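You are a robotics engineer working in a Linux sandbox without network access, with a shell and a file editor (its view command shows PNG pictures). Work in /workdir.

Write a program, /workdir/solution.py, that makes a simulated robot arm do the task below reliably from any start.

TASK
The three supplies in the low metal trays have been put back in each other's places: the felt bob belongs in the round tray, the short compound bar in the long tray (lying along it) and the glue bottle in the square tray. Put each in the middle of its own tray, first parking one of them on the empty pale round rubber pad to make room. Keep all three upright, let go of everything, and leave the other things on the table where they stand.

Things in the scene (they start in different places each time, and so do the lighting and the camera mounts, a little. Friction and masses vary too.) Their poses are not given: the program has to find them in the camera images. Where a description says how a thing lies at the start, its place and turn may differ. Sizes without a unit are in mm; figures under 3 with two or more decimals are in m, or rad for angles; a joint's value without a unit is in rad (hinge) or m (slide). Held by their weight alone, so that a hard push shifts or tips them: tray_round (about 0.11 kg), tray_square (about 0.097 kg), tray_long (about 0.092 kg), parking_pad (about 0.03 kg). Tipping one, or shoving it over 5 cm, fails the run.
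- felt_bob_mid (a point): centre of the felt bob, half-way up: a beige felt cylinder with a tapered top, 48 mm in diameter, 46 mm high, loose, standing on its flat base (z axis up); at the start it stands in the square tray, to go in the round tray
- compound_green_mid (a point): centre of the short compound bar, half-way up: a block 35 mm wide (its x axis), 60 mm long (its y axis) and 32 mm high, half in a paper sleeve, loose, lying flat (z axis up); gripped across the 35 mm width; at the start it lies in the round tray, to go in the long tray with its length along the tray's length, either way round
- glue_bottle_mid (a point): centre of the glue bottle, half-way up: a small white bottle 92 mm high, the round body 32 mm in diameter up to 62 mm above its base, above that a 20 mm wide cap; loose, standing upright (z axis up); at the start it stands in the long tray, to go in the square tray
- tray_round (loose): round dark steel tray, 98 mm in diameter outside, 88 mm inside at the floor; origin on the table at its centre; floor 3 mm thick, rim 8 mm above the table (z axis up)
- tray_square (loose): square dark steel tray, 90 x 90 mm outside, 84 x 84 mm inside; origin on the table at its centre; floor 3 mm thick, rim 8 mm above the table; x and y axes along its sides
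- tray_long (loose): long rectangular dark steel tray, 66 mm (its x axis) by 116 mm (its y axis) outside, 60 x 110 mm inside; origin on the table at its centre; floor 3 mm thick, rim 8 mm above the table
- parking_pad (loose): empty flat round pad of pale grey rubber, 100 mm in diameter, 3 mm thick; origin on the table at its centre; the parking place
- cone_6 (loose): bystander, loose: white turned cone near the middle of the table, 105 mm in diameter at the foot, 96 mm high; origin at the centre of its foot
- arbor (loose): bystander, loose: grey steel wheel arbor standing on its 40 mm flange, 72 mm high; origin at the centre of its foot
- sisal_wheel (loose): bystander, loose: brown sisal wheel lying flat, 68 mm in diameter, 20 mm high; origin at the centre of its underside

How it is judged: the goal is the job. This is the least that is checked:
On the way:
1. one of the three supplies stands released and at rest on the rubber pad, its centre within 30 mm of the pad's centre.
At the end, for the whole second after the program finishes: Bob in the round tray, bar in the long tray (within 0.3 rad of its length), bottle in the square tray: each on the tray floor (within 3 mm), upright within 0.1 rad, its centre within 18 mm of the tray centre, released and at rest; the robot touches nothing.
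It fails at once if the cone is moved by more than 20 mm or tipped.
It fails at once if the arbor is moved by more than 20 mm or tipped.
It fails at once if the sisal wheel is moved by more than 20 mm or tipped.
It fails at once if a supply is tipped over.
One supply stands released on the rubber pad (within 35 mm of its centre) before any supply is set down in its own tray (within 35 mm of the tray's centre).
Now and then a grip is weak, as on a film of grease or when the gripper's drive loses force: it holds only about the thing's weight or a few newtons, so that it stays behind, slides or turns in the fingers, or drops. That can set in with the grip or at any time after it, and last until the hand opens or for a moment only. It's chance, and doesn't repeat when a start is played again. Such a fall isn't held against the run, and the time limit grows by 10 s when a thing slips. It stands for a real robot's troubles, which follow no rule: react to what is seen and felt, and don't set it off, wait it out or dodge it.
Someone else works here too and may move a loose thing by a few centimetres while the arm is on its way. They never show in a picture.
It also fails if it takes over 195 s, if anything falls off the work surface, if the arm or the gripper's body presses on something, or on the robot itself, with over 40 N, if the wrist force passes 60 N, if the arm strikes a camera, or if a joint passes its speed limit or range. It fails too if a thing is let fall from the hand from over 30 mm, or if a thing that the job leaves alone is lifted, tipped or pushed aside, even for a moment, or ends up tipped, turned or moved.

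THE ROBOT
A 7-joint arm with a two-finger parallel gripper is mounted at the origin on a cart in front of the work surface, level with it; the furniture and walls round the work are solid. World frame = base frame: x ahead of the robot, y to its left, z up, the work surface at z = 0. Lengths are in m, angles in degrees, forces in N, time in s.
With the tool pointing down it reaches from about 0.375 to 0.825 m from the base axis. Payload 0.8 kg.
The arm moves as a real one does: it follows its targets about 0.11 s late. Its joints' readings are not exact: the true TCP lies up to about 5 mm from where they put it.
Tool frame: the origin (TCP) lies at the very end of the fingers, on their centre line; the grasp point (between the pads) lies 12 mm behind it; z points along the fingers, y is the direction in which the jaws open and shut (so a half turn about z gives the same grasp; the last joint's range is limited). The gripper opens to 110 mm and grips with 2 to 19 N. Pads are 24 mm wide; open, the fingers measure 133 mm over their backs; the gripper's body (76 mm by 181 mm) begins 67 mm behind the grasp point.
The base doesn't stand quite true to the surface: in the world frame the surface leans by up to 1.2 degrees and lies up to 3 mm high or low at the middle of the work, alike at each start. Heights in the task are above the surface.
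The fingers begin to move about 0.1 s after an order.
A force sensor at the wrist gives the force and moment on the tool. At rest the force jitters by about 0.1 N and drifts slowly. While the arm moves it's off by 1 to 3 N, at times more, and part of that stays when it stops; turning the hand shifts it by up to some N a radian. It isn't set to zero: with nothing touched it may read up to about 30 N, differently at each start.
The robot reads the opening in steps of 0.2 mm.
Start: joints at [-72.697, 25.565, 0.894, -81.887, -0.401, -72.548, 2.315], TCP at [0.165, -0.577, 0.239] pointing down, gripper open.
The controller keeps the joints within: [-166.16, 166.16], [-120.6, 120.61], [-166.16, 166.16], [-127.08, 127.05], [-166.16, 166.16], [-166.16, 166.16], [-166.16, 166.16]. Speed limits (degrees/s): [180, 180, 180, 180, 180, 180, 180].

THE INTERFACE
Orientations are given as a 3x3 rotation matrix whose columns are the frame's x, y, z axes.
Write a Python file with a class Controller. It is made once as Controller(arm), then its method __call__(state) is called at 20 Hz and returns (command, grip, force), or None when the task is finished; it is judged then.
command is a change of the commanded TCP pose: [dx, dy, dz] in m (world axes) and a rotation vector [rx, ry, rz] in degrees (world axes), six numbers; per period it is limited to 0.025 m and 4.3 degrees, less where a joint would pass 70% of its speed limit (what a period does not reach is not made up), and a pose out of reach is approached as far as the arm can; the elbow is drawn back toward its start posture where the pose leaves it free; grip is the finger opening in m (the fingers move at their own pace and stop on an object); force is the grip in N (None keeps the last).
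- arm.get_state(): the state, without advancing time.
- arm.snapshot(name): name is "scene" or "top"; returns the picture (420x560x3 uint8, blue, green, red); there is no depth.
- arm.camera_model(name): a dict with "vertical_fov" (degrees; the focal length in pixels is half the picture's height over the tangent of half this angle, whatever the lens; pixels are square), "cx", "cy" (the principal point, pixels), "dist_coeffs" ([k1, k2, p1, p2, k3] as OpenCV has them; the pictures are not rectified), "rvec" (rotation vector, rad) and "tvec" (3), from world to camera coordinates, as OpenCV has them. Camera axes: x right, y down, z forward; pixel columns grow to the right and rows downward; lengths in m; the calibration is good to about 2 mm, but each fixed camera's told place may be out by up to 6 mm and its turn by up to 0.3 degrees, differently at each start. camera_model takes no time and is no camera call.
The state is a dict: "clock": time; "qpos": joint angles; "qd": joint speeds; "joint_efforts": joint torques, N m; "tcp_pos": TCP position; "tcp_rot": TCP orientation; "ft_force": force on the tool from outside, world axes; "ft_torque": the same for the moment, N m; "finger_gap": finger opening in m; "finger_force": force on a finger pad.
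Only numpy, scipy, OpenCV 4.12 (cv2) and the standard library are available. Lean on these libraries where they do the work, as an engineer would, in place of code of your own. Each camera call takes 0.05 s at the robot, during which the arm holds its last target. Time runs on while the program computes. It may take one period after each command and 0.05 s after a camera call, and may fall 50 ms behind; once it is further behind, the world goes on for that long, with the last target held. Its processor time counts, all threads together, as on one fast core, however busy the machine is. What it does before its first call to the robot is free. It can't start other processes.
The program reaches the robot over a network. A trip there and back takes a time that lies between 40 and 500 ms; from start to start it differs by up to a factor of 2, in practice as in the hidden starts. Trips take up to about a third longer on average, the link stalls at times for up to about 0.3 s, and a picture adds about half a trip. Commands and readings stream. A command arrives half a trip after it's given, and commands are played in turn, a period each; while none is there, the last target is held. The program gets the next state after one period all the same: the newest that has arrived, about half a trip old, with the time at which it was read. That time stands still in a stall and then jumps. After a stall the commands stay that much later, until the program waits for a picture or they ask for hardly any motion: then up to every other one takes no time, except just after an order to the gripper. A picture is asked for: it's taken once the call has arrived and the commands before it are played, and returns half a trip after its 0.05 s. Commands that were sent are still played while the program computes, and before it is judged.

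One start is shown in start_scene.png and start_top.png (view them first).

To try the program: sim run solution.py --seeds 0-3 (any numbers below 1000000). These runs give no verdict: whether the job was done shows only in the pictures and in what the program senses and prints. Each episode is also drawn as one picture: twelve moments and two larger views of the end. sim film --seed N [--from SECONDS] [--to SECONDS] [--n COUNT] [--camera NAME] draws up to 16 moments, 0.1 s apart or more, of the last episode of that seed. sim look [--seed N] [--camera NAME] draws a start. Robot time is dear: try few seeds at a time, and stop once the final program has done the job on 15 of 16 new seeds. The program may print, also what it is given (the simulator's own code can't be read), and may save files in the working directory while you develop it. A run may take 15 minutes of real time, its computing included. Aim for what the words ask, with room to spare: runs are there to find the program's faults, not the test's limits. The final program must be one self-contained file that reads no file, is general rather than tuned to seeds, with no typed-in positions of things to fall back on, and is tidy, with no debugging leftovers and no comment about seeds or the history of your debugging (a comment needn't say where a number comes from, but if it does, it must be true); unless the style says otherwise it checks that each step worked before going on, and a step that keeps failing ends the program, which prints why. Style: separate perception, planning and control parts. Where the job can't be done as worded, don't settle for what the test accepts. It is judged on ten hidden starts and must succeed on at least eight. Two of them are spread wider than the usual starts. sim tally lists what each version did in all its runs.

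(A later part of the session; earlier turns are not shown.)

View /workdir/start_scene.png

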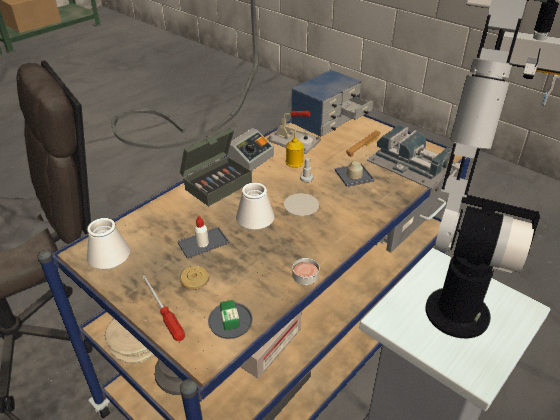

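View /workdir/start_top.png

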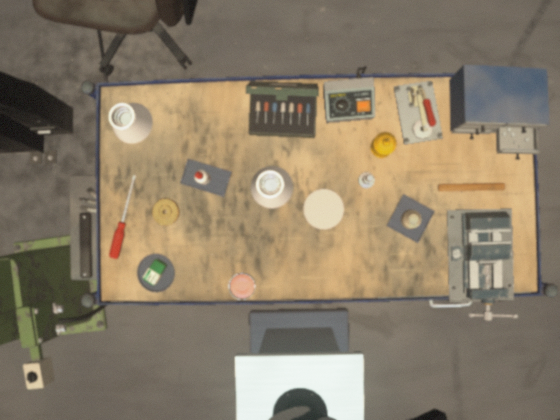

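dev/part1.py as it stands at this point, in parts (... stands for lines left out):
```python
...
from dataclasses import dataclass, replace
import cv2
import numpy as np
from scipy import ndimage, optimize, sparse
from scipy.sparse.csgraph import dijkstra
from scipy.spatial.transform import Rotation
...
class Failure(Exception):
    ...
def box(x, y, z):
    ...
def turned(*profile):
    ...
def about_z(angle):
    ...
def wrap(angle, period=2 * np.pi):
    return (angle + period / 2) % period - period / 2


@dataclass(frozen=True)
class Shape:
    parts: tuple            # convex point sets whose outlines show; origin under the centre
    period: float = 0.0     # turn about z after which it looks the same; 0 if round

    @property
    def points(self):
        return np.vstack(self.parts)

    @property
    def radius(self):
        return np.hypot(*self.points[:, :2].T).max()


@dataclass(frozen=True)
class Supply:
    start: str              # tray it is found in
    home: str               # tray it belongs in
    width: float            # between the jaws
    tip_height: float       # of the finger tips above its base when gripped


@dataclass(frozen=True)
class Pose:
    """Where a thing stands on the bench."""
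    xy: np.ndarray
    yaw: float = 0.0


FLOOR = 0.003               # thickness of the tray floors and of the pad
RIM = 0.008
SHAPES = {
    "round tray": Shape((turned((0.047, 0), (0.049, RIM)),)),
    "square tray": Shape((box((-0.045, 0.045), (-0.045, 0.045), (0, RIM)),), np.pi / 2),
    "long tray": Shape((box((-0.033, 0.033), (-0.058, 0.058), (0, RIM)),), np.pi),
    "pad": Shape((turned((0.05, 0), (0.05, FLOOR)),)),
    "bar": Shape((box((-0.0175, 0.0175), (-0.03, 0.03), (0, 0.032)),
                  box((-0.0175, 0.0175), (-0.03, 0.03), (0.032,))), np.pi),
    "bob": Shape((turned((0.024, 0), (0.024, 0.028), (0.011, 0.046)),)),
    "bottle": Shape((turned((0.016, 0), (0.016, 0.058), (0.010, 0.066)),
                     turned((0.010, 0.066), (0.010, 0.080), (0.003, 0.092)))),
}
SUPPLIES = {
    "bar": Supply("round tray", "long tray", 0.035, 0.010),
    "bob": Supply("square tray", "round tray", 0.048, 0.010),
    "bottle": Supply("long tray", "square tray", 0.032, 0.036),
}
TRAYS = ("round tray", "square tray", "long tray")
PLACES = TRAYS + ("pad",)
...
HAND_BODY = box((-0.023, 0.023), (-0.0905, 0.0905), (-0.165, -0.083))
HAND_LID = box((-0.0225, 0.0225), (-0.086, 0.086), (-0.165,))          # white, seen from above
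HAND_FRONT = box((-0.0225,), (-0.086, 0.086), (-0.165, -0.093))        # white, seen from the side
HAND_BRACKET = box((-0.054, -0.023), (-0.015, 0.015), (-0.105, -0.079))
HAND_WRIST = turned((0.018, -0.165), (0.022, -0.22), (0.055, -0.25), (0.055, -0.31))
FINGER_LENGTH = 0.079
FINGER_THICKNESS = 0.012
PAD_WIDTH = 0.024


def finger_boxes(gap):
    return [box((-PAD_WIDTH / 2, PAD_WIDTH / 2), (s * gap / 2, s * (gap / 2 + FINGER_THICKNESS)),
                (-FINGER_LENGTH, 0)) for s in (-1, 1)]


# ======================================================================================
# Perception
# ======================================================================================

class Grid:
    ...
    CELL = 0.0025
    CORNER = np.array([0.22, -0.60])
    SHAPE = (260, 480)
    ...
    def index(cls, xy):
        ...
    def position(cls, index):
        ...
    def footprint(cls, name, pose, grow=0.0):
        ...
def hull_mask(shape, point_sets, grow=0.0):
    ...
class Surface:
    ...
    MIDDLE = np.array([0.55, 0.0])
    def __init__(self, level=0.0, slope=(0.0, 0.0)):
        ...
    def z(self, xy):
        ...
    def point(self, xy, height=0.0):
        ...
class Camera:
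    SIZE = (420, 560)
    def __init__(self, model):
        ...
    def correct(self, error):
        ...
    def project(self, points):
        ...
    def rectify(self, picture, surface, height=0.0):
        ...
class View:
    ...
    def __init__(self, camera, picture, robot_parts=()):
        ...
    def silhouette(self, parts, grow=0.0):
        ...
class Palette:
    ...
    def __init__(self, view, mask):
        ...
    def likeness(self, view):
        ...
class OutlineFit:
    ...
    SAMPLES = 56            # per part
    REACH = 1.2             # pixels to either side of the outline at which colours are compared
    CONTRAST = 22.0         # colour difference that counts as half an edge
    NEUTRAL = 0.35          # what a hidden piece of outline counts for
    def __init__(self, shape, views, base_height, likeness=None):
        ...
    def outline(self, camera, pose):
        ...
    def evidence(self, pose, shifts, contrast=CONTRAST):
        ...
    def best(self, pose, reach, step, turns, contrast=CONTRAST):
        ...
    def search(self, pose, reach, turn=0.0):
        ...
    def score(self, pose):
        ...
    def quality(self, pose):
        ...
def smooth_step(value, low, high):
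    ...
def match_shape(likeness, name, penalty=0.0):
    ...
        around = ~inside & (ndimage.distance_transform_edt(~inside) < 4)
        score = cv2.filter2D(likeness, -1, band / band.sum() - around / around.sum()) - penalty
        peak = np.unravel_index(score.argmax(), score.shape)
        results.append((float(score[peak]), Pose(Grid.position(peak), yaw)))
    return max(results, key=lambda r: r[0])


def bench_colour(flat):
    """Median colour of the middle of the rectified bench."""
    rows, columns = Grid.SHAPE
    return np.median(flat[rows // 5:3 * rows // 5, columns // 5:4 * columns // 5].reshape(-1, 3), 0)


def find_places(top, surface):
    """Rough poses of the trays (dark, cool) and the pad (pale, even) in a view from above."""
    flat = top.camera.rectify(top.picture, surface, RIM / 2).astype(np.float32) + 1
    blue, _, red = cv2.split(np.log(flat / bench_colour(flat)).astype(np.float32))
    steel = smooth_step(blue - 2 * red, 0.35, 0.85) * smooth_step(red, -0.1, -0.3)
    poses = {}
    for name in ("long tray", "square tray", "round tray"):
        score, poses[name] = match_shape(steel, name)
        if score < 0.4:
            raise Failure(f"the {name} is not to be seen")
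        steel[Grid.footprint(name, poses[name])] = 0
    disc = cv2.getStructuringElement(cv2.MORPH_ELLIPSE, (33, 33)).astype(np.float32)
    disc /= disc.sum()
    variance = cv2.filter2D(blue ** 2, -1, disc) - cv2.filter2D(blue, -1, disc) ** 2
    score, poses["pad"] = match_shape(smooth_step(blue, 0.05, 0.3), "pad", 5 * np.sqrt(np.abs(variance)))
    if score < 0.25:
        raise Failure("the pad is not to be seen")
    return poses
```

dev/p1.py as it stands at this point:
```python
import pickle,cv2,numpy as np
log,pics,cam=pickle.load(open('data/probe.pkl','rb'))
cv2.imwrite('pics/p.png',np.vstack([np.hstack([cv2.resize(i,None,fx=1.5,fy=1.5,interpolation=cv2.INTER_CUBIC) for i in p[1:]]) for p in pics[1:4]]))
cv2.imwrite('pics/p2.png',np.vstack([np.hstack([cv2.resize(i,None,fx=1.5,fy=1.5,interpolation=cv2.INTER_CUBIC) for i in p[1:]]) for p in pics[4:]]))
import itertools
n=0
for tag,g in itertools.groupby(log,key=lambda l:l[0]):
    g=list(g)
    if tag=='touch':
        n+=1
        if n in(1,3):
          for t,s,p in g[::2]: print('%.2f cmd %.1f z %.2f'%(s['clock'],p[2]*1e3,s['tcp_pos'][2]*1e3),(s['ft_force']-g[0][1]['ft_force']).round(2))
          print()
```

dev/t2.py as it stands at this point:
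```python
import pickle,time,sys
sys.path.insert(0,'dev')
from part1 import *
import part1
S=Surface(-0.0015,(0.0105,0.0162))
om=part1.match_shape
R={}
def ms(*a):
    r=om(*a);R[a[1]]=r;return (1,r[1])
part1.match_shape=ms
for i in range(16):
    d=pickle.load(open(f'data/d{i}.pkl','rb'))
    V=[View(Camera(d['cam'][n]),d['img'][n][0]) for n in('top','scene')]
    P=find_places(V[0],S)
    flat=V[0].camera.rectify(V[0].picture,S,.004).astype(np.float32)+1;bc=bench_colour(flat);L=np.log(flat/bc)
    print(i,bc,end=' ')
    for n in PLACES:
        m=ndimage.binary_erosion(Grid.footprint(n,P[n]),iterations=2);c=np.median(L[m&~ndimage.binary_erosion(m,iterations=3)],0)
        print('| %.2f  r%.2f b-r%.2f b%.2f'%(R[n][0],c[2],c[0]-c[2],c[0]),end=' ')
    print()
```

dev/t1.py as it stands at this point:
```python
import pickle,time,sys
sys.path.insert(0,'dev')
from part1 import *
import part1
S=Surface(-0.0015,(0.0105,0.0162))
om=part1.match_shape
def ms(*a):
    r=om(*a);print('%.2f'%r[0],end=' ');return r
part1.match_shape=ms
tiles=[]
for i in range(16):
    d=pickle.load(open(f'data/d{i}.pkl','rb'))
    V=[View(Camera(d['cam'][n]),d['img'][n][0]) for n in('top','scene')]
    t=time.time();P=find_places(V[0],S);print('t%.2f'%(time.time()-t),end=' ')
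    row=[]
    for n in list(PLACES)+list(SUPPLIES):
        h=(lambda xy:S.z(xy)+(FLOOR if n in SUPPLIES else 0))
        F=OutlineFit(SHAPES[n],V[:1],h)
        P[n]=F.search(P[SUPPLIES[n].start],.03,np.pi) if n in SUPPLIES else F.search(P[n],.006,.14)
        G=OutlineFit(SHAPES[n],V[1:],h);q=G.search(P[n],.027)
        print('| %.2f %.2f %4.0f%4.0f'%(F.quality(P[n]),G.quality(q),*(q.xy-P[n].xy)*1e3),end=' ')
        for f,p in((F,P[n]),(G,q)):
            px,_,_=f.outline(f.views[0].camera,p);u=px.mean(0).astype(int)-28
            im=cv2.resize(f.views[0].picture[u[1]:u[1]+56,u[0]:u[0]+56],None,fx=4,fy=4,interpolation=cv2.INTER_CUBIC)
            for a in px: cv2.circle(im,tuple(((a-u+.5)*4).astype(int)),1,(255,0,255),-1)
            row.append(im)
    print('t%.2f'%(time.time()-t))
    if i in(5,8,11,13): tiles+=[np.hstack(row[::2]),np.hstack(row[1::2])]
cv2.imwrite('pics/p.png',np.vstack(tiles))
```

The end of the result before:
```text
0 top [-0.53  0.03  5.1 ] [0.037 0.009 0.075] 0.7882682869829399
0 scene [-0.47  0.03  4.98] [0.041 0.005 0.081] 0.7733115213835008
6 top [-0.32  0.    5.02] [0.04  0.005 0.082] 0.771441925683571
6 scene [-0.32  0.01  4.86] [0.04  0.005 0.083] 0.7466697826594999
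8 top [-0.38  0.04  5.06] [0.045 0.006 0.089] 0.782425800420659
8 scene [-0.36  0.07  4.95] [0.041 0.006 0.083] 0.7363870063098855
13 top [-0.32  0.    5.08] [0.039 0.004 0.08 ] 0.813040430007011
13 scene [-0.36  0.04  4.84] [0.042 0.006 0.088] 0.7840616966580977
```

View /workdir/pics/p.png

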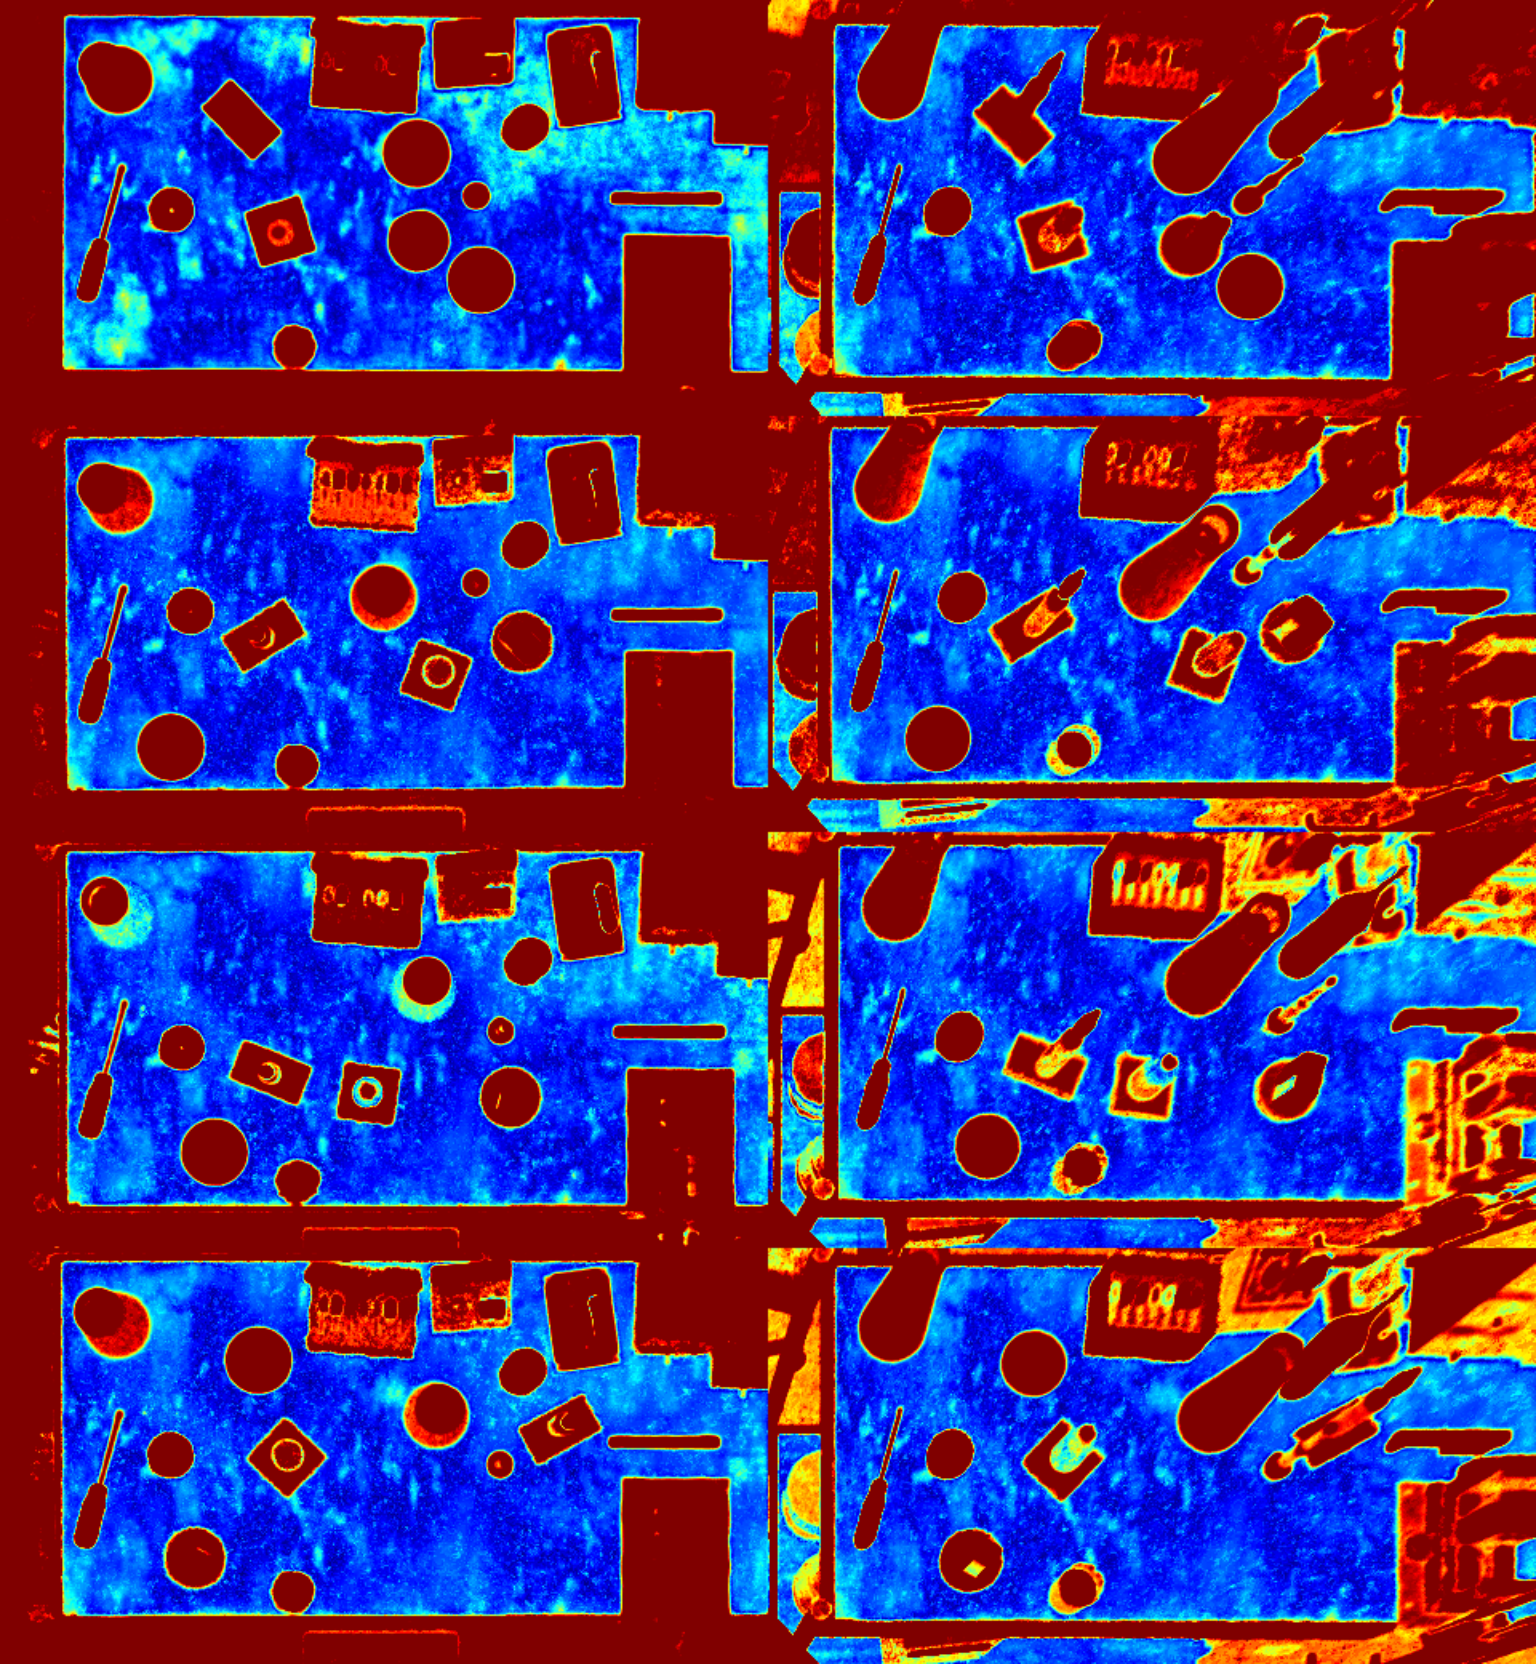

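```bash
cd /workdir; cat > dev/part2.py <<'E'


def robot_parts(state):
    """Convex point sets that cover the hand and the arm."""
    rot, pos = state["tcp_rot"], state["tcp_pos"]
    hand = [HAND_BODY, HAND_BRACKET, *finger_boxes(state["finger_gap"])]
    return [part @ rot.T + pos for part in hand] + arm_parts(state)


def arm_parts(state):
    """Convex point sets that roughly cover the wrist, the forearm and the upper arm."""
    rot, pos = state["tcp_rot"], state["tcp_pos"]
    swing, lean = np.radians(state["qpos"][:2])
    shoulder = np.array([0, 0, SHOULDER_HEIGHT])
    elbow = shoulder + UPPER_ARM * about_z(swing) @ [np.sin(lean), 0, np.cos(lean)]
    wrist = pos - WRIST_LENGTH * rot[:, 2]
    ball = turned((0.6, -0.8), (1, 0), (0.6, 0.8))
    return [HAND_WRIST @ rot.T + pos,
            np.vstack([wrist + 0.03 * ball, elbow + 0.07 * ball]),
            np.vstack([elbow + 0.08 * ball, shoulder + 0.1 * ball])]


def tints(picture):
    """Per pixel: blue against red, green against both, and brightness, all as logarithms."""
    blue, green, red = cv2.split(np.log(cv2.GaussianBlur(picture, (0, 0), 0.8).astype(np.float32) + 8))
    return np.dstack([blue - red, green - (blue + red) / 2, (blue + green + red) / 3])


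def off_wood(view, surface):
    """Per pixel: the tints relative to bare wood, and by how many deviations they differ from it."""
    tint = tints(view.picture)
    samples = bench_samples(view.camera.rectify(tint, surface))[::7]
    keep = (np.abs(samples - np.median(samples, 0)) < (0.25, 0.06, 0.4)).all(1)
    for _ in range(5):
        mean = samples[keep].mean(0)
        whiten = np.linalg.inv(np.linalg.cholesky(np.cov(samples[keep].T))).astype(np.float32)
        keep = np.linalg.norm((samples - mean) @ whiten.T, axis=1) < 3.5
    return tint - mean, np.linalg.norm(cv2.transform(tint - mean, whiten), axis=2)


def clutter_heights(views, surface, known):
    """Heights of what stands on the bench, leaving out the `known` pixels of the top view.

    A spot in space counts as filled if neither camera sees bare wood through it, it is joined to
    the bench, and both cameras see much the same hue there.
    """
    step, least = 0.008, 0.025
    top, side = views
    (top_tint, top_off), (side_tint, side_off) = (off_wood(v, surface) for v in views)
    solid = ndimage.binary_opening((top_off > 6.5) & ~known & top.clear, np.ones((2, 2)))
    layers = [np.dstack([top_tint[..., :2], solid]), np.dstack([side_tint[..., :2], side_off > 4.5])]
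    levels = np.arange(step, 0.165, step)
    filled, alike = [], []
    for level in levels:
        a, b = (v.camera.rectify(layer.astype(np.float32), surface, level) for v, layer in zip(views, layers))
        filled.append((a[..., 2] > 0.5) & (b[..., 2] > 0.3))
        alike.append(np.abs(a[..., 0] - b[..., 0]) < 0.25 + 0.4 * np.abs(a[..., 0]))
    labels, count = ndimage.label(np.array(filled), np.ones((3, 3, 3)))
    grounded = np.zeros(count + 1, bool)
    grounded[labels[:2]] = True
    grounded[0] = False
    heights = ((grounded[labels] & np.array(alike)) * levels.astype(np.float32)[:, None, None]).max(0)
    return np.maximum(heights, least * (top.camera.rectify(solid.astype(np.float32), surface) > 0.5))


class World:
    """What the cameras have told about the bench. Views come in pairs: top, then side."""
    FOUND = 0.5             # outline quality from which a thing counts as seen
    NUDGE = 0.06            # how far somebody else may have moved a thing

    def __init__(self, models):
        self.cameras = [Camera(m) for m in models]
        self.surface = Surface()
        self.poses = {}
        self.palettes = {}
        self.clutter = np.zeros(Grid.SHAPE, np.float32)

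    # ---- geometry ----

    def support(self, xy):
        """The tray or pad under a point, or None."""
        for name in PLACES:
            if name in self.poses and self.inset(name, xy) > 0:
                return name
        return None

    def inset(self, place, xy):
        """How far inside the edge of a tray or the pad a point is."""
        pose, shape = self.poses[place], SHAPES[place]
        local = about_z(pose.yaw)[:2, :2].T @ (xy - pose.xy)
        if not shape.period:
            return shape.radius - np.hypot(*local)
        return (shape.points[:, :2].max(0) - np.abs(local)).min()

    def base_z(self, name, xy):
        raised = name in SUPPLIES and self.support(xy)
        return self.surface.z(xy) + (FLOOR if raised else 0.0)

    def parts(self, name):
        pose = self.poses[name]
        origin = np.r_[pose.xy, self.base_z(name, pose.xy)]
        return [part @ about_z(pose.yaw).T + origin for part in SHAPES[name].parts]

    def heights(self, without):
        """Height map of everything on the bench but one supply."""
        heights = self.clutter.copy()
        for name, pose in self.poses.items():
            if name != without:
                top = SHAPES[name].points[:, 2].max() + (FLOOR if name in SUPPLIES else 0)
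                heights = np.maximum(heights, top * Grid.footprint(name, pose))
        return heights

    def fitter(self, name, views):
        likeness = [p.likeness(v) for p, v in zip(self.palettes[name], views)] if self.palettes else None
        return OutlineFit(SHAPES[name], views, lambda xy: self.base_z(name, xy), likeness)

    # ---- first sight ----

    def discover(self, views):
        """Find all things in the top view; the supplies are looked for in their starting trays."""
        for name, pose in find_places(views[0], self.surface).items():
            self.poses[name] = self.fitter(name, views[:1]).search(pose, 0.006, 0.14)
        for name, supply in SUPPLIES.items():
            fit = self.fitter(name, views[:1])
            self.poses[name] = fit.search(self.poses[supply.start], 0.03, np.pi)
            if fit.quality(self.poses[name]) < self.FOUND:
                raise Failure(f"the {name} is not to be seen in the {supply.start}")

    def sight_hand(self, views, state):
        """Where the middle of the hand's lid is according to the arm, and its pixel in each view."""
        rot, pos = state["tcp_rot"], state["tcp_pos"]
        lid = rot @ HAND_LID.mean(0)
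        pixels = []
        for view, faces in zip(views, ([HAND_LID], [HAND_LID, HAND_FRONT])):
            view = View(view.camera, view.picture, arm_parts(state))
            white = smooth_step(view.picture.min(2), 60, 110) * smooth_step(np.ptp(view.colour[..., 1:], axis=2), 90, 50)
            fit = OutlineFit(Shape(tuple(face @ rot.T for face in faces)), [view], lambda xy: pos[2], [white])
            pose = fit.search(Pose(pos[:2]), 0.027)
            if fit.quality(pose) < self.FOUND:
                return None
            pixels.append(view.camera.project(np.r_[pose.xy, pos[2]] + lid)[0])
        return pos + lid, np.array(pixels)

    def register(self, views, hand_sightings):
        """Adjust both cameras and the bench plane to agree with each other and with the arm."""
        marks = []
        for name in PLACES:
            fit = self.fitter(name, views[1:])
            poses = self.poses[name], fit.search(self.poses[name], 0.036)
            if fit.quality(poses[1]) > self.FOUND:
                marks.append((poses[0].xy, np.array([camera.project(self.surface.point(pose.xy))[0]
                                                     for camera, pose in zip(self.cameras, poses)])))
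        if len(marks) < 2:
            raise Failure("the side camera sees too few trays to be registered")
        spread = np.array(([0.004] * 3 + [0.003] * 3) * 2 + [0.005, 0.015, 0.015])
        seen = np.array([pixels for _, pixels in marks + hand_sightings])
        noise = np.array([0.4] * len(marks) + [0.6] * len(hand_sightings))[:, None, None]

        def residuals(x):
            errors = x[:15] * spread
            self.surface = Surface(errors[12], errors[13:])
            points = [self.surface.point(xy + 0.01 * shift) for (xy, _), shift in zip(marks, x[15:].reshape(-1, 2))]
            points += [point for point, _ in hand_sightings]
            for camera, error in zip(self.cameras, errors[:12].reshape(2, 6)):
                camera.correct(error)
            expected = np.stack([camera.project(np.array(points)) for camera in self.cameras], 1)
            return np.r_[x[:15], ((expected - seen) / noise).ravel()]

        solution = optimize.least_squares(residuals, np.zeros(15 + 2 * len(marks)), loss="soft_l1", f_scale=2)
        residuals(solution.x)
        for name, pose in self.poses.items():
            self.poses[name] = self.fitter(name, views).search(pose, 0.021, 0.1)
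        self.palettes = {name: [Palette(v, self.own_pixels(name, v)) for v in views] for name in self.poses}

    def own_pixels(self, name, view):
        mask = ndimage.binary_erosion(view.silhouette(self.parts(name)))
        if name in PLACES:
            mask &= ~view.silhouette([part for s in SUPPLIES for part in self.parts(s)], 2)
        return mask

    # ---- keeping track ----

    def survey(self, views):
        """Update everything from views that the arm leaves clear."""
        for name in PLACES + tuple(SUPPLIES):
            self.poses[name] = self.locate(name, views)
        known = views[0].silhouette([part for name in self.poses for part in self.parts(name)], 4)
        self.clutter = clutter_heights(views, self.surface, known)

    def locate(self, name, views):
        """The best fit near where the thing was, or wherever else its colours show."""
        fit = self.fitter(name, views)
        poses = [fit.search(self.poses[name], 0.03, 0.3)]
        if fit.quality(poses[0]) < 0.65:
            poses.append(fit.search(self.poses[name], self.NUDGE, np.pi))
            poses += [fit.search(Pose(xy), 0.018, np.pi) for xy in self.colour_peaks(name, views)]
        pose = max(poses, key=fit.score)
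        if fit.quality(pose) < self.FOUND - 0.1:
            raise Failure(f"the {name} is not to be seen")
        return pose

    def colour_peaks(self, name, views, count=4):
        height = SHAPES[name].points[:, 2].max() / 2
        size = 0.5 * SHAPES[name].radius / Grid.CELL
        maps = [v.camera.rectify(p.likeness(v), self.surface, height) for v, p in zip(views, self.palettes[name])]
        both = maps[0] * maps[1]
        blobs = cv2.GaussianBlur(both, (0, 0), size) - cv2.GaussianBlur(both, (0, 0), 2 * size)
        peaks = np.argwhere(blobs == ndimage.maximum_filter(blobs, 15))
        return Grid.position(peaks[np.argsort(-blobs[tuple(peaks.T)])[:count]])

    def recheck(self, name, views):
        """Look for a thing past the hand; True if it has been moved, and then its pose is updated."""
        fit = self.fitter(name, views)
        old = self.poses[name]
        near = fit.best(old, 0.003, 0.001, [0.0])
        pose = fit.search(old, self.NUDGE, 0.6)
        if fit.score(pose) < fit.score(near) + 0.1 or fit.quality(pose) < self.FOUND - 0.1:
            return False
        self.poses[name] = pose
        return True


# ======================================================================================
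# Planning
# ======================================================================================

REACH = (0.395, 0.80)       # of the tool from the base axis
WRIST_RANGE = np.radians(145)
CARRY_HEIGHT = 0.024        # of a carried supply's base above the bench
CENTRED = 0.006             # a supply this close to the middle of its tray is left alone
ALIGNED = 0.12


def azimuth(xy):
    return np.arctan2(xy[1], xy[0])


def misplacement(world, name):
    """Distance and turn of a supply from its proper pose."""
    pose, home = world.poses[name], world.poses[SUPPLIES[name].home]
    turn = abs(wrap(pose.yaw - home.yaw, np.pi)) if SHAPES[name].period else 0.0
    return np.hypot(*(pose.xy - home.xy)), turn


def is_home(world, name, slack=1.0):
    distance, turn = misplacement(world, name)
    return distance < CENTRED * slack and turn < ALIGNED * slack


def blockers(world, place, name):
    """The other supplies that stand in the way of putting one on a place."""
    return [other for other in SUPPLIES
            if other != name and world.inset(place, world.poses[other].xy) > -SHAPES[other].radius / 2]


def is_parked(world, name):
    return np.hypot(*(world.poses[name].xy - world.poses["pad"].xy)) < 0.02


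def next_move(world, parking_done, slack):
    """The next (supply, place), or None when all are home."""
    if not parking_done:
        return "bar", "pad"
    astray = [name for name in ("bob", "bottle", "bar") if not is_home(world, name, slack[name])]
    for name in astray:
        if not blockers(world, SUPPLIES[name].home, name):
            return name, SUPPLIES[name].home
    for name in astray:
        for other in blockers(world, SUPPLIES[name].home, name):
            if not blockers(world, "pad", other):
                return other, "pad"
    if astray:
        raise Failure("the supplies block each other and the pad is taken")
    return None


def rectangle(x, y):
    """Points 6 mm apart that fill a rectangle given by two (low, high) spans."""
    ticks = [np.linspace(low, high, int((high - low) / 0.006) + 2) for low, high in (x, y)]
    return np.stack(np.meshgrid(*ticks), -1).reshape(-1, 2)


BODY_PLAN = np.vstack([rectangle((-0.023, 0.023), (-0.0905, 0.0905)), rectangle((-0.054, -0.023), (-0.015, 0.015))])


def finger_plan(gap):
    reach = gap / 2 + FINGER_THICKNESS
    return rectangle((-PAD_WIDTH / 2, PAD_WIDTH / 2), (-reach, reach))


def sample(grid_map, xy, yaw=0.0, plan=np.zeros((1, 2))):
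    """Values of a map under the points of a plan view put at xy and turned by yaw."""
    points = Grid.index(plan @ about_z(yaw)[:2, :2].T + xy)
    return ndimage.map_coordinates(grid_map, points.T, order=0, mode="nearest")


def distance_from(mask):
    return cv2.distanceTransform((~mask).astype(np.uint8), cv2.DIST_L2, 5) * Grid.CELL


def widen(heights, radius, cell=Grid.CELL):
    size = 2 * int(np.ceil(radius / cell)) + 1
    return cv2.dilate(heights.astype(np.float32), cv2.getStructuringElement(cv2.MORPH_ELLIPSE, (size, size)))


class MovePlanner:
    """Plans the hand's turns and the route for moving one supply. Yaw is that of the tool's x axis."""
    AMPLE = 0.035           # more room than this is worth nothing

    def __init__(self, world, name):
        self.world, self.name, self.supply = world, name, SUPPLIES[name]
        self.heights = world.heights(without=name)
        self.opening = self.supply.width + 0.04
        tips = FLOOR + self.supply.tip_height
        self.finger_room = distance_from(self.heights > tips - 0.002)
        self.body_room = distance_from(self.heights > tips + FINGER_LENGTH - 0.01)

    def room(self, xy, yaw):
        """The gap between the open hand, lowered at xy, and the nearest thing that it could hit."""
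        gaps = np.r_[sample(self.finger_room, xy, yaw, finger_plan(self.opening)),
                     sample(self.body_room, xy, yaw, BODY_PLAN)]
        return min(gaps.min(), self.AMPLE) - 0.01 * np.mean(gaps == 0)

    def yaws(self, xy, along=None):
        """Yaws that the wrist can take at xy: all of them, or those that grip across a long thing."""
        middle = azimuth(xy)
        if along is None:
            return middle + np.linspace(-2.0, 2.0, 33)
        yaws = middle + wrap(along + np.pi / 2 - middle, np.pi) + np.pi * np.arange(-1, 2)
        return yaws[np.abs(yaws - middle) < WRIST_RANGE]

    def merit(self, xy, yaw):
        """Room counts most; after that, not turning the hand's end to the side camera."""
        sight = azimuth(xy - self.world.cameras[1].centre[:2])
        return self.room(xy, yaw) + 0.004 * abs(np.cos(yaw - sight))

    def pick_yaw(self, current):
        pose = self.world.poses[self.name]
        yaws = self.yaws(pose.xy, pose.yaw if SHAPES[self.name].period else None)
        return max(yaws, key=lambda yaw: self.merit(pose.xy, yaw) - 0.001 * abs(yaw - current))

    def place_yaw(self, place, current):
        pose = self.world.poses[place]
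        aligned = SHAPES[self.name].period and place == self.supply.home
        yaws = self.yaws(pose.xy, pose.yaw if aligned else None)
        return max(yaws, key=lambda yaw: self.merit(pose.xy, yaw) - 0.003 * abs(yaw - current))

    def track(self, start, goal):
        """A smooth track over the bench that keeps well away from things where it can."""
        pool = 4
        cell = pool * Grid.CELL
        rows, columns = np.array(Grid.SHAPE) // pool
        heights = self.heights.reshape(rows, pool, columns, pool).max((1, 3))
        xy = Grid.position(np.stack(np.mgrid[:rows, :columns], -1) * pool + (pool - 1) / 2)
        radius = np.hypot(xy[..., 0], xy[..., 1])
        body = CARRY_HEIGHT + self.supply.tip_height + FINGER_LENGTH - 0.015
        things = heights * (heights > RIM + 0.002)
        cost = (1 + 250 * widen(heights, 0.05, cell) + 40 * widen(things, 0.07, cell)
                + 20 * widen(things, 0.09, cell) + 150 * widen(np.maximum(heights - body, 0), 0.1, cell)
                + 100 * ((radius < REACH[0]) | (radius > REACH[1]))).ravel()
        index = np.arange(rows * columns).reshape(rows, columns)
        padded = np.pad(index, 2, constant_values=-1)
        tails, heads, weights = [], [], []
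        for di, dj in ((0, 1), (1, 0), (1, 1), (1, -1), (1, 2), (2, 1), (1, -2), (2, -1)):
            beside = padded[2 + di:2 + di + rows, 2 + dj:2 + dj + columns]
            tails.append(index[beside >= 0])
            heads.append(beside[beside >= 0])
            weights.append(np.hypot(di, dj) * (cost[tails[-1]] + cost[heads[-1]]))
        graph = sparse.csr_matrix((np.concatenate(weights), (np.concatenate(tails), np.concatenate(heads))),
                                  shape=(index.size, index.size))
        xy = xy.reshape(-1, 2)
        first, last = (np.linalg.norm(xy - p, axis=1).argmin() for p in (start, goal))
        _, towards = dijkstra(graph, directed=False, indices=last, return_predecessors=True)
        nodes = [first]
        while nodes[-1] != last:
            nodes.append(towards[nodes[-1]])
        points = np.vstack([start, xy[nodes[1:-1]], goal])
        along = np.r_[0, np.cumsum(np.linalg.norm(np.diff(points, axis=0), axis=1))]
        even = np.linspace(0, along[-1], max(int(along[-1] / 0.005), 12))
        points = np.c_[np.interp(even, along, points[:, 0]), np.interp(even, along, points[:, 1])]
        chord = np.linspace(start, goal, len(points))
        mirrored = np.pad(points - chord, ((12, 12), (0, 0)), mode="reflect", reflect_type="odd")
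        return chord + ndimage.gaussian_filter1d(mirrored, 3, axis=0)[12:-12]

    def route(self, start, start_yaw, goal, goal_yaw):
        """Rows of tool x, y, z and yaw: low over the bench, and rising only to clear things."""
        xy = self.track(start, goal)
        yaws = np.linspace(start_yaw, goal_yaw, len(xy))
        lifts = np.full(len(xy), CARRY_HEIGHT)
        under_load = widen(self.heights, max(SHAPES[self.name].radius, 0.03) + 0.012)
        under_body = widen(self.heights, 0.012)
        body = self.supply.tip_height + FINGER_LENGTH
        for i, (point, yaw) in enumerate(zip(xy, yaws)):
            lifts[i] = max(lifts[i], sample(under_load, point).max() + 0.015,
                           sample(under_body, point, yaw, BODY_PLAN).max() + 0.012 - body)
        apart = np.linalg.norm(xy[:, None] - xy[None], axis=2)
        lifts = (lifts[None] - 1.2 * np.maximum(apart - 0.015, 0)).max(1)
        return np.c_[xy, self.world.surface.z(xy) + lifts + self.supply.tip_height, yaws]
E
python3 - <<'E'
s=open('dev/part1.py').read()
s=s.replace("PAD_WIDTH = 0.024\n","PAD_WIDTH = 0.024\n\n# The arm, roughly; used only to tell what it hides from the cameras.\nSHOULDER_HEIGHT = 0.26\nUPPER_ARM = 0.45\nWRIST_LENGTH = 0.29\n")
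a=s.index("def bench_colour");b=s.index("def find_places")
s=s[:a]+'''def bench_samples(flat):
    """The colours in the middle of the rectified bench, which is mostly bare wood."""
    rows, columns = Grid.SHAPE
    return flat[rows // 5:3 * rows // 5, columns // 5:4 * columns // 5].reshape(-1, 3)


'''+s[b:]
s=s.replace("flat / bench_colour(flat)","flat / np.median(bench_samples(flat), 0)")
s=s.replace('0.035, 0.010','0.035, 0.012').replace('0.048, 0.010','0.048, 0.011')
open('dev/part1.py','w').write(s)
E
cat dev/part1.py dev/part2.py > dev/lib.py
cat > dev/t5.py <<'E'
import pickle,time,sys
sys.path.insert(0,'dev')
from lib import *
log,pics,cam=pickle.load(open('data/probe.pkl','rb'))
W=World([cam['top'],cam['scene']]);mk=lambda p,r=():[View(W.cameras[0],p[2],r),View(W.cameras[1],p[1],r)]
V=mk(pics[0]);W.discover(V)
H=[W.sight_hand(mk(p),p[0]) for p in (pics[1],pics[3])];print(H)
t=time.time();W.register(V,H);print(time.time()-t,W.surface.level,W.surface.slope)
print([round(W.surface.z(np.array(p))*1e3,1) for p in((.42,-.05),(.4,.3),(.75,.24),(.385,-.26))],'touch -3.4 1.6 4.1 -7.6')
for p in pics[1:]:
    v=mk(p,robot_parts(p[0]));t=time.time();print([(n,W.recheck(n,v),round(W.fitter(n,v).quality(W.poses[n]),2)) for n in W.poses],time.time()-t)
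cv2.imwrite('pics/p2.png',np.vstack([np.hstack([v.picture//(2-v.clear[...,None].astype(np.uint8)) for v in mk(p,robot_parts(p[0]))]) for p in pics[1:6:2]]))
tiles=[]
for i in range(16):
    d=pickle.load(open(f'data/d{i}.pkl','rb'))
    W=World([d['cam']['top'],d['cam']['scene']]);V=[View(c,d['img'][n][0],robot_parts(d['st'])) for c,n in zip(W.cameras,('top','scene'))]
    W.discover(V);W.register(V,[]);t=time.time();W.survey(V);print(i,'%.2f'%(time.time()-t),W.surface.slope.round(3),[round(W.fitter(n,V).quality(W.poses[n]),2) for n in W.poses],end=' ')
    im=cv2.applyColorMap(np.clip(W.heights('')*1590,0,255).astype(np.uint8),cv2.COLORMAP_TURBO)
    for n,pl in(('bar','pad'),('bob','round tray'),('bottle','square tray'),('bar','long tray')):
        t=time.time();M=MovePlanner(W,n);a=W.poses[n].xy;b=W.poses[pl].xy;y0=M.pick_yaw(azimuth(a));y1=M.place_yaw(pl,y0);r=M.route(a,y0,b,y1)
        print('| %3.0f %3.0f h%3.0f'%(M.room(a,y0)*1e3,M.room(b,y1)*1e3,1e3*((r[:,2]-W.surface.z(r[:,:2])).max()-SUPPLIES[n].tip_height)),end=' ')
        cv2.polylines(im,[Grid.index(r[:,:2])[:,::-1].astype(np.int32)],False,(255,255,255))
        W.poses[n]=Pose(b,y1+np.pi/2)
    print('%.2f'%(time.time()-t));tiles.append(im[::-1,::-1])
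cv2.imwrite('pics/p.png',np.vstack([np.hstack(tiles[i:i+3]) for i in range(0,15,3)]))
E
python3 dev/t5.py
```

View /workdir/pics/p.png

View /workdir/pics/p2.png

```text
[(array([ 0.41870122, -0.05055252,  0.28491706]), array([[315.07333548, 245.01803314],
       [320.27177275, 132.72503693]])), (array([0.40030737, 0.29955513, 0.30567223]), array([[137.22833878, 259.16387219],
       [211.90177614, 193.93790848]]))]
0.2824885845184326 -0.007707973130005354 [0.00440185 0.01904771]
[np.float64(-9.2), np.float64(-2.7), np.float64(-2.3), np.float64(-13.4)] touch -3.4 1.6 4.1 -7.6
[('long tray', False, 0.78), ('square tray', False, 0.84), ('round tray', False, 0.8), ('pad', False, 0.81), ('bar', False, 0.66), ('bob', False, 0.65), ('bottle', False, 0.57)] 0.3413512706756592
[('long tray', False, 0.78), ('square tray', False, 0.79), ('round tray', False, 0.79), ('pad', True, 0.82), ('bar', False, 0.66), ('bob', False, 0.62), ('bottle', False, 0.57)] 0.34995245933532715
[('long tray', False, 0.79), ('square tray', False, 0.79), ('round tray', False, 0.78), ('pad', False, 0.81), ('bar', False, 0.65), ('bob', False, 0.62), ('bottle', False, 0.59)] 0.34511280059814453
[('long tray', False, 0.76), ('square tray', False, 0.79), ('round tray', False, 0.78), ('pad', False, 0.86), ('bar', False, 0.65), ('bob', False, 0.62), ('bottle', False, 0.57)] 0.3540480136871338
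[('long tray', False, 0.78), ('square tray', False, 0.79), ('round tray', False, 0.78), ('pad', False, 0.82), ('bar', False, 0.66), ('bob', False, 0.62), ('bottle', False, 0.57)] 0.35086750984191895
0 0.76 [0.008 0.018] [0.77, 0.74, 0.77, 0.75, 0.59, 0.52, 0.57] |  21  35 h 24 |  35  34 h 24 |  34  35 h 24 |  35  35 h 24 0.02
1 0.70 [0.016 0.018] [0.77, 0.78, 0.78, 0.76, 0.57, 0.55, 0.66] |  35  35 h 24 |  35  35 h 82 |  35  32 h 24 |  35  35 h 24 0.01
2 0.26 [0.005 0.02 ] [0.78, 0.79, 0.78, 0.81, 0.66, 0.61, 0.57] |  16  35 h 24 |  35  35 h 24 |  35  35 h 50 |  35  35 h 24 0.01
3 0.76 [0.004 0.014] [0.77, 0.82, 0.75, 0.79, 0.62, 0.56, 0.62] |  35  35 h 24 |  35  35 h 24 |  35  35 h 64 |  35  35 h 24 0.01
4 0.75 [-0.002  0.008] [0.71, 0.78, 0.78, 0.88, 0.57, 0.62, 0.6] |  35  35 h 24 |  35  35 h 50 |  35  35 h 50 |  35  18 h 24 0.01
5 0.72 [0.001 0.007] [0.74, 0.75, 0.72, 0.88, 0.64, 0.69, 0.61] |  28  20 h 73 |  35  31 h 74 |  35  35 h 24 |  20  35 h 73 0.02
6 0.73 [0.001 0.015] [0.69, 0.74, 0.75, 0.77, 0.61, 0.61, 0.64] |  35  35 h 24 |  35  35 h 24 |  35  35 h 24 |  35  35 h 24 0.01
7 0.70 [0.014 0.018] [0.73, 0.75, 0.77, 0.87, 0.6, 0.68, 0.6] |  31  35 h 24 |  35  35 h 24 |  35  35 h 24 |  35  18 h 24 0.02
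8 0.73 [-0.003  0.016] [0.75, 0.75, 0.77, 0.8, 0.6, 0.66, 0.63] |  35  35 h 64 |  35  34 h 24 |  35  35 h 24 |  35  35 h 24 0.01
9 0.74 [0.012 0.01 ] [0.77, 0.72, 0.76, 0.84, 0.63, 0.72, 0.6] |  35  35 h 24 |  35  34 h 24 |  32  35 h 24 |  35  28 h 64 0.02
10 0.78 [0.017 0.016] [0.76, 0.78, 0.71, 0.73, 0.6, 0.56, 0.63] |  35  16 h 81 |  35  35 h 82 |  35  35 h 64 |  16  35 h 24 0.02
11 0.77 [0.008 0.013] [0.79, 0.78, 0.75, 0.73, 0.6, 0.59, 0.67] |  -0  14 h175 |  35  35 h110 |  35  35 h 24 |  14  -0 h175 0.02
12 0.81 [0.006 0.007] [0.79, 0.81, 0.76, 0.88, 0.57, 0.64, 0.59] |  12  35 h 73 |  35  25 h 24 |  25  35 h 24 |  35  -0 h 81 0.02
13 0.82 [0.019 0.016] [0.81, 0.7, 0.81, 0.78, 0.61, 0.61, 0.61] |  35  28 h 24 |  35  35 h 24 |  14  35 h 57 |  28  -0 h 81 0.02
14 0.74 [0.014 0.019] [0.75, 0.78, 0.73, 0.7, 0.59, 0.57, 0.63] |   7  27 h 81 |  35  35 h 24 |  35  35 h 24 |  27  35 h 24 0.01
15 0.77 [0.008 0.02 ] [0.79, 0.68, 0.73, 0.88, 0.62, 0.63, 0.61] |  35  35 h 24 |  35  35 h 24 |  34  35 h 64 |  35  -0 h 81 0.02
```

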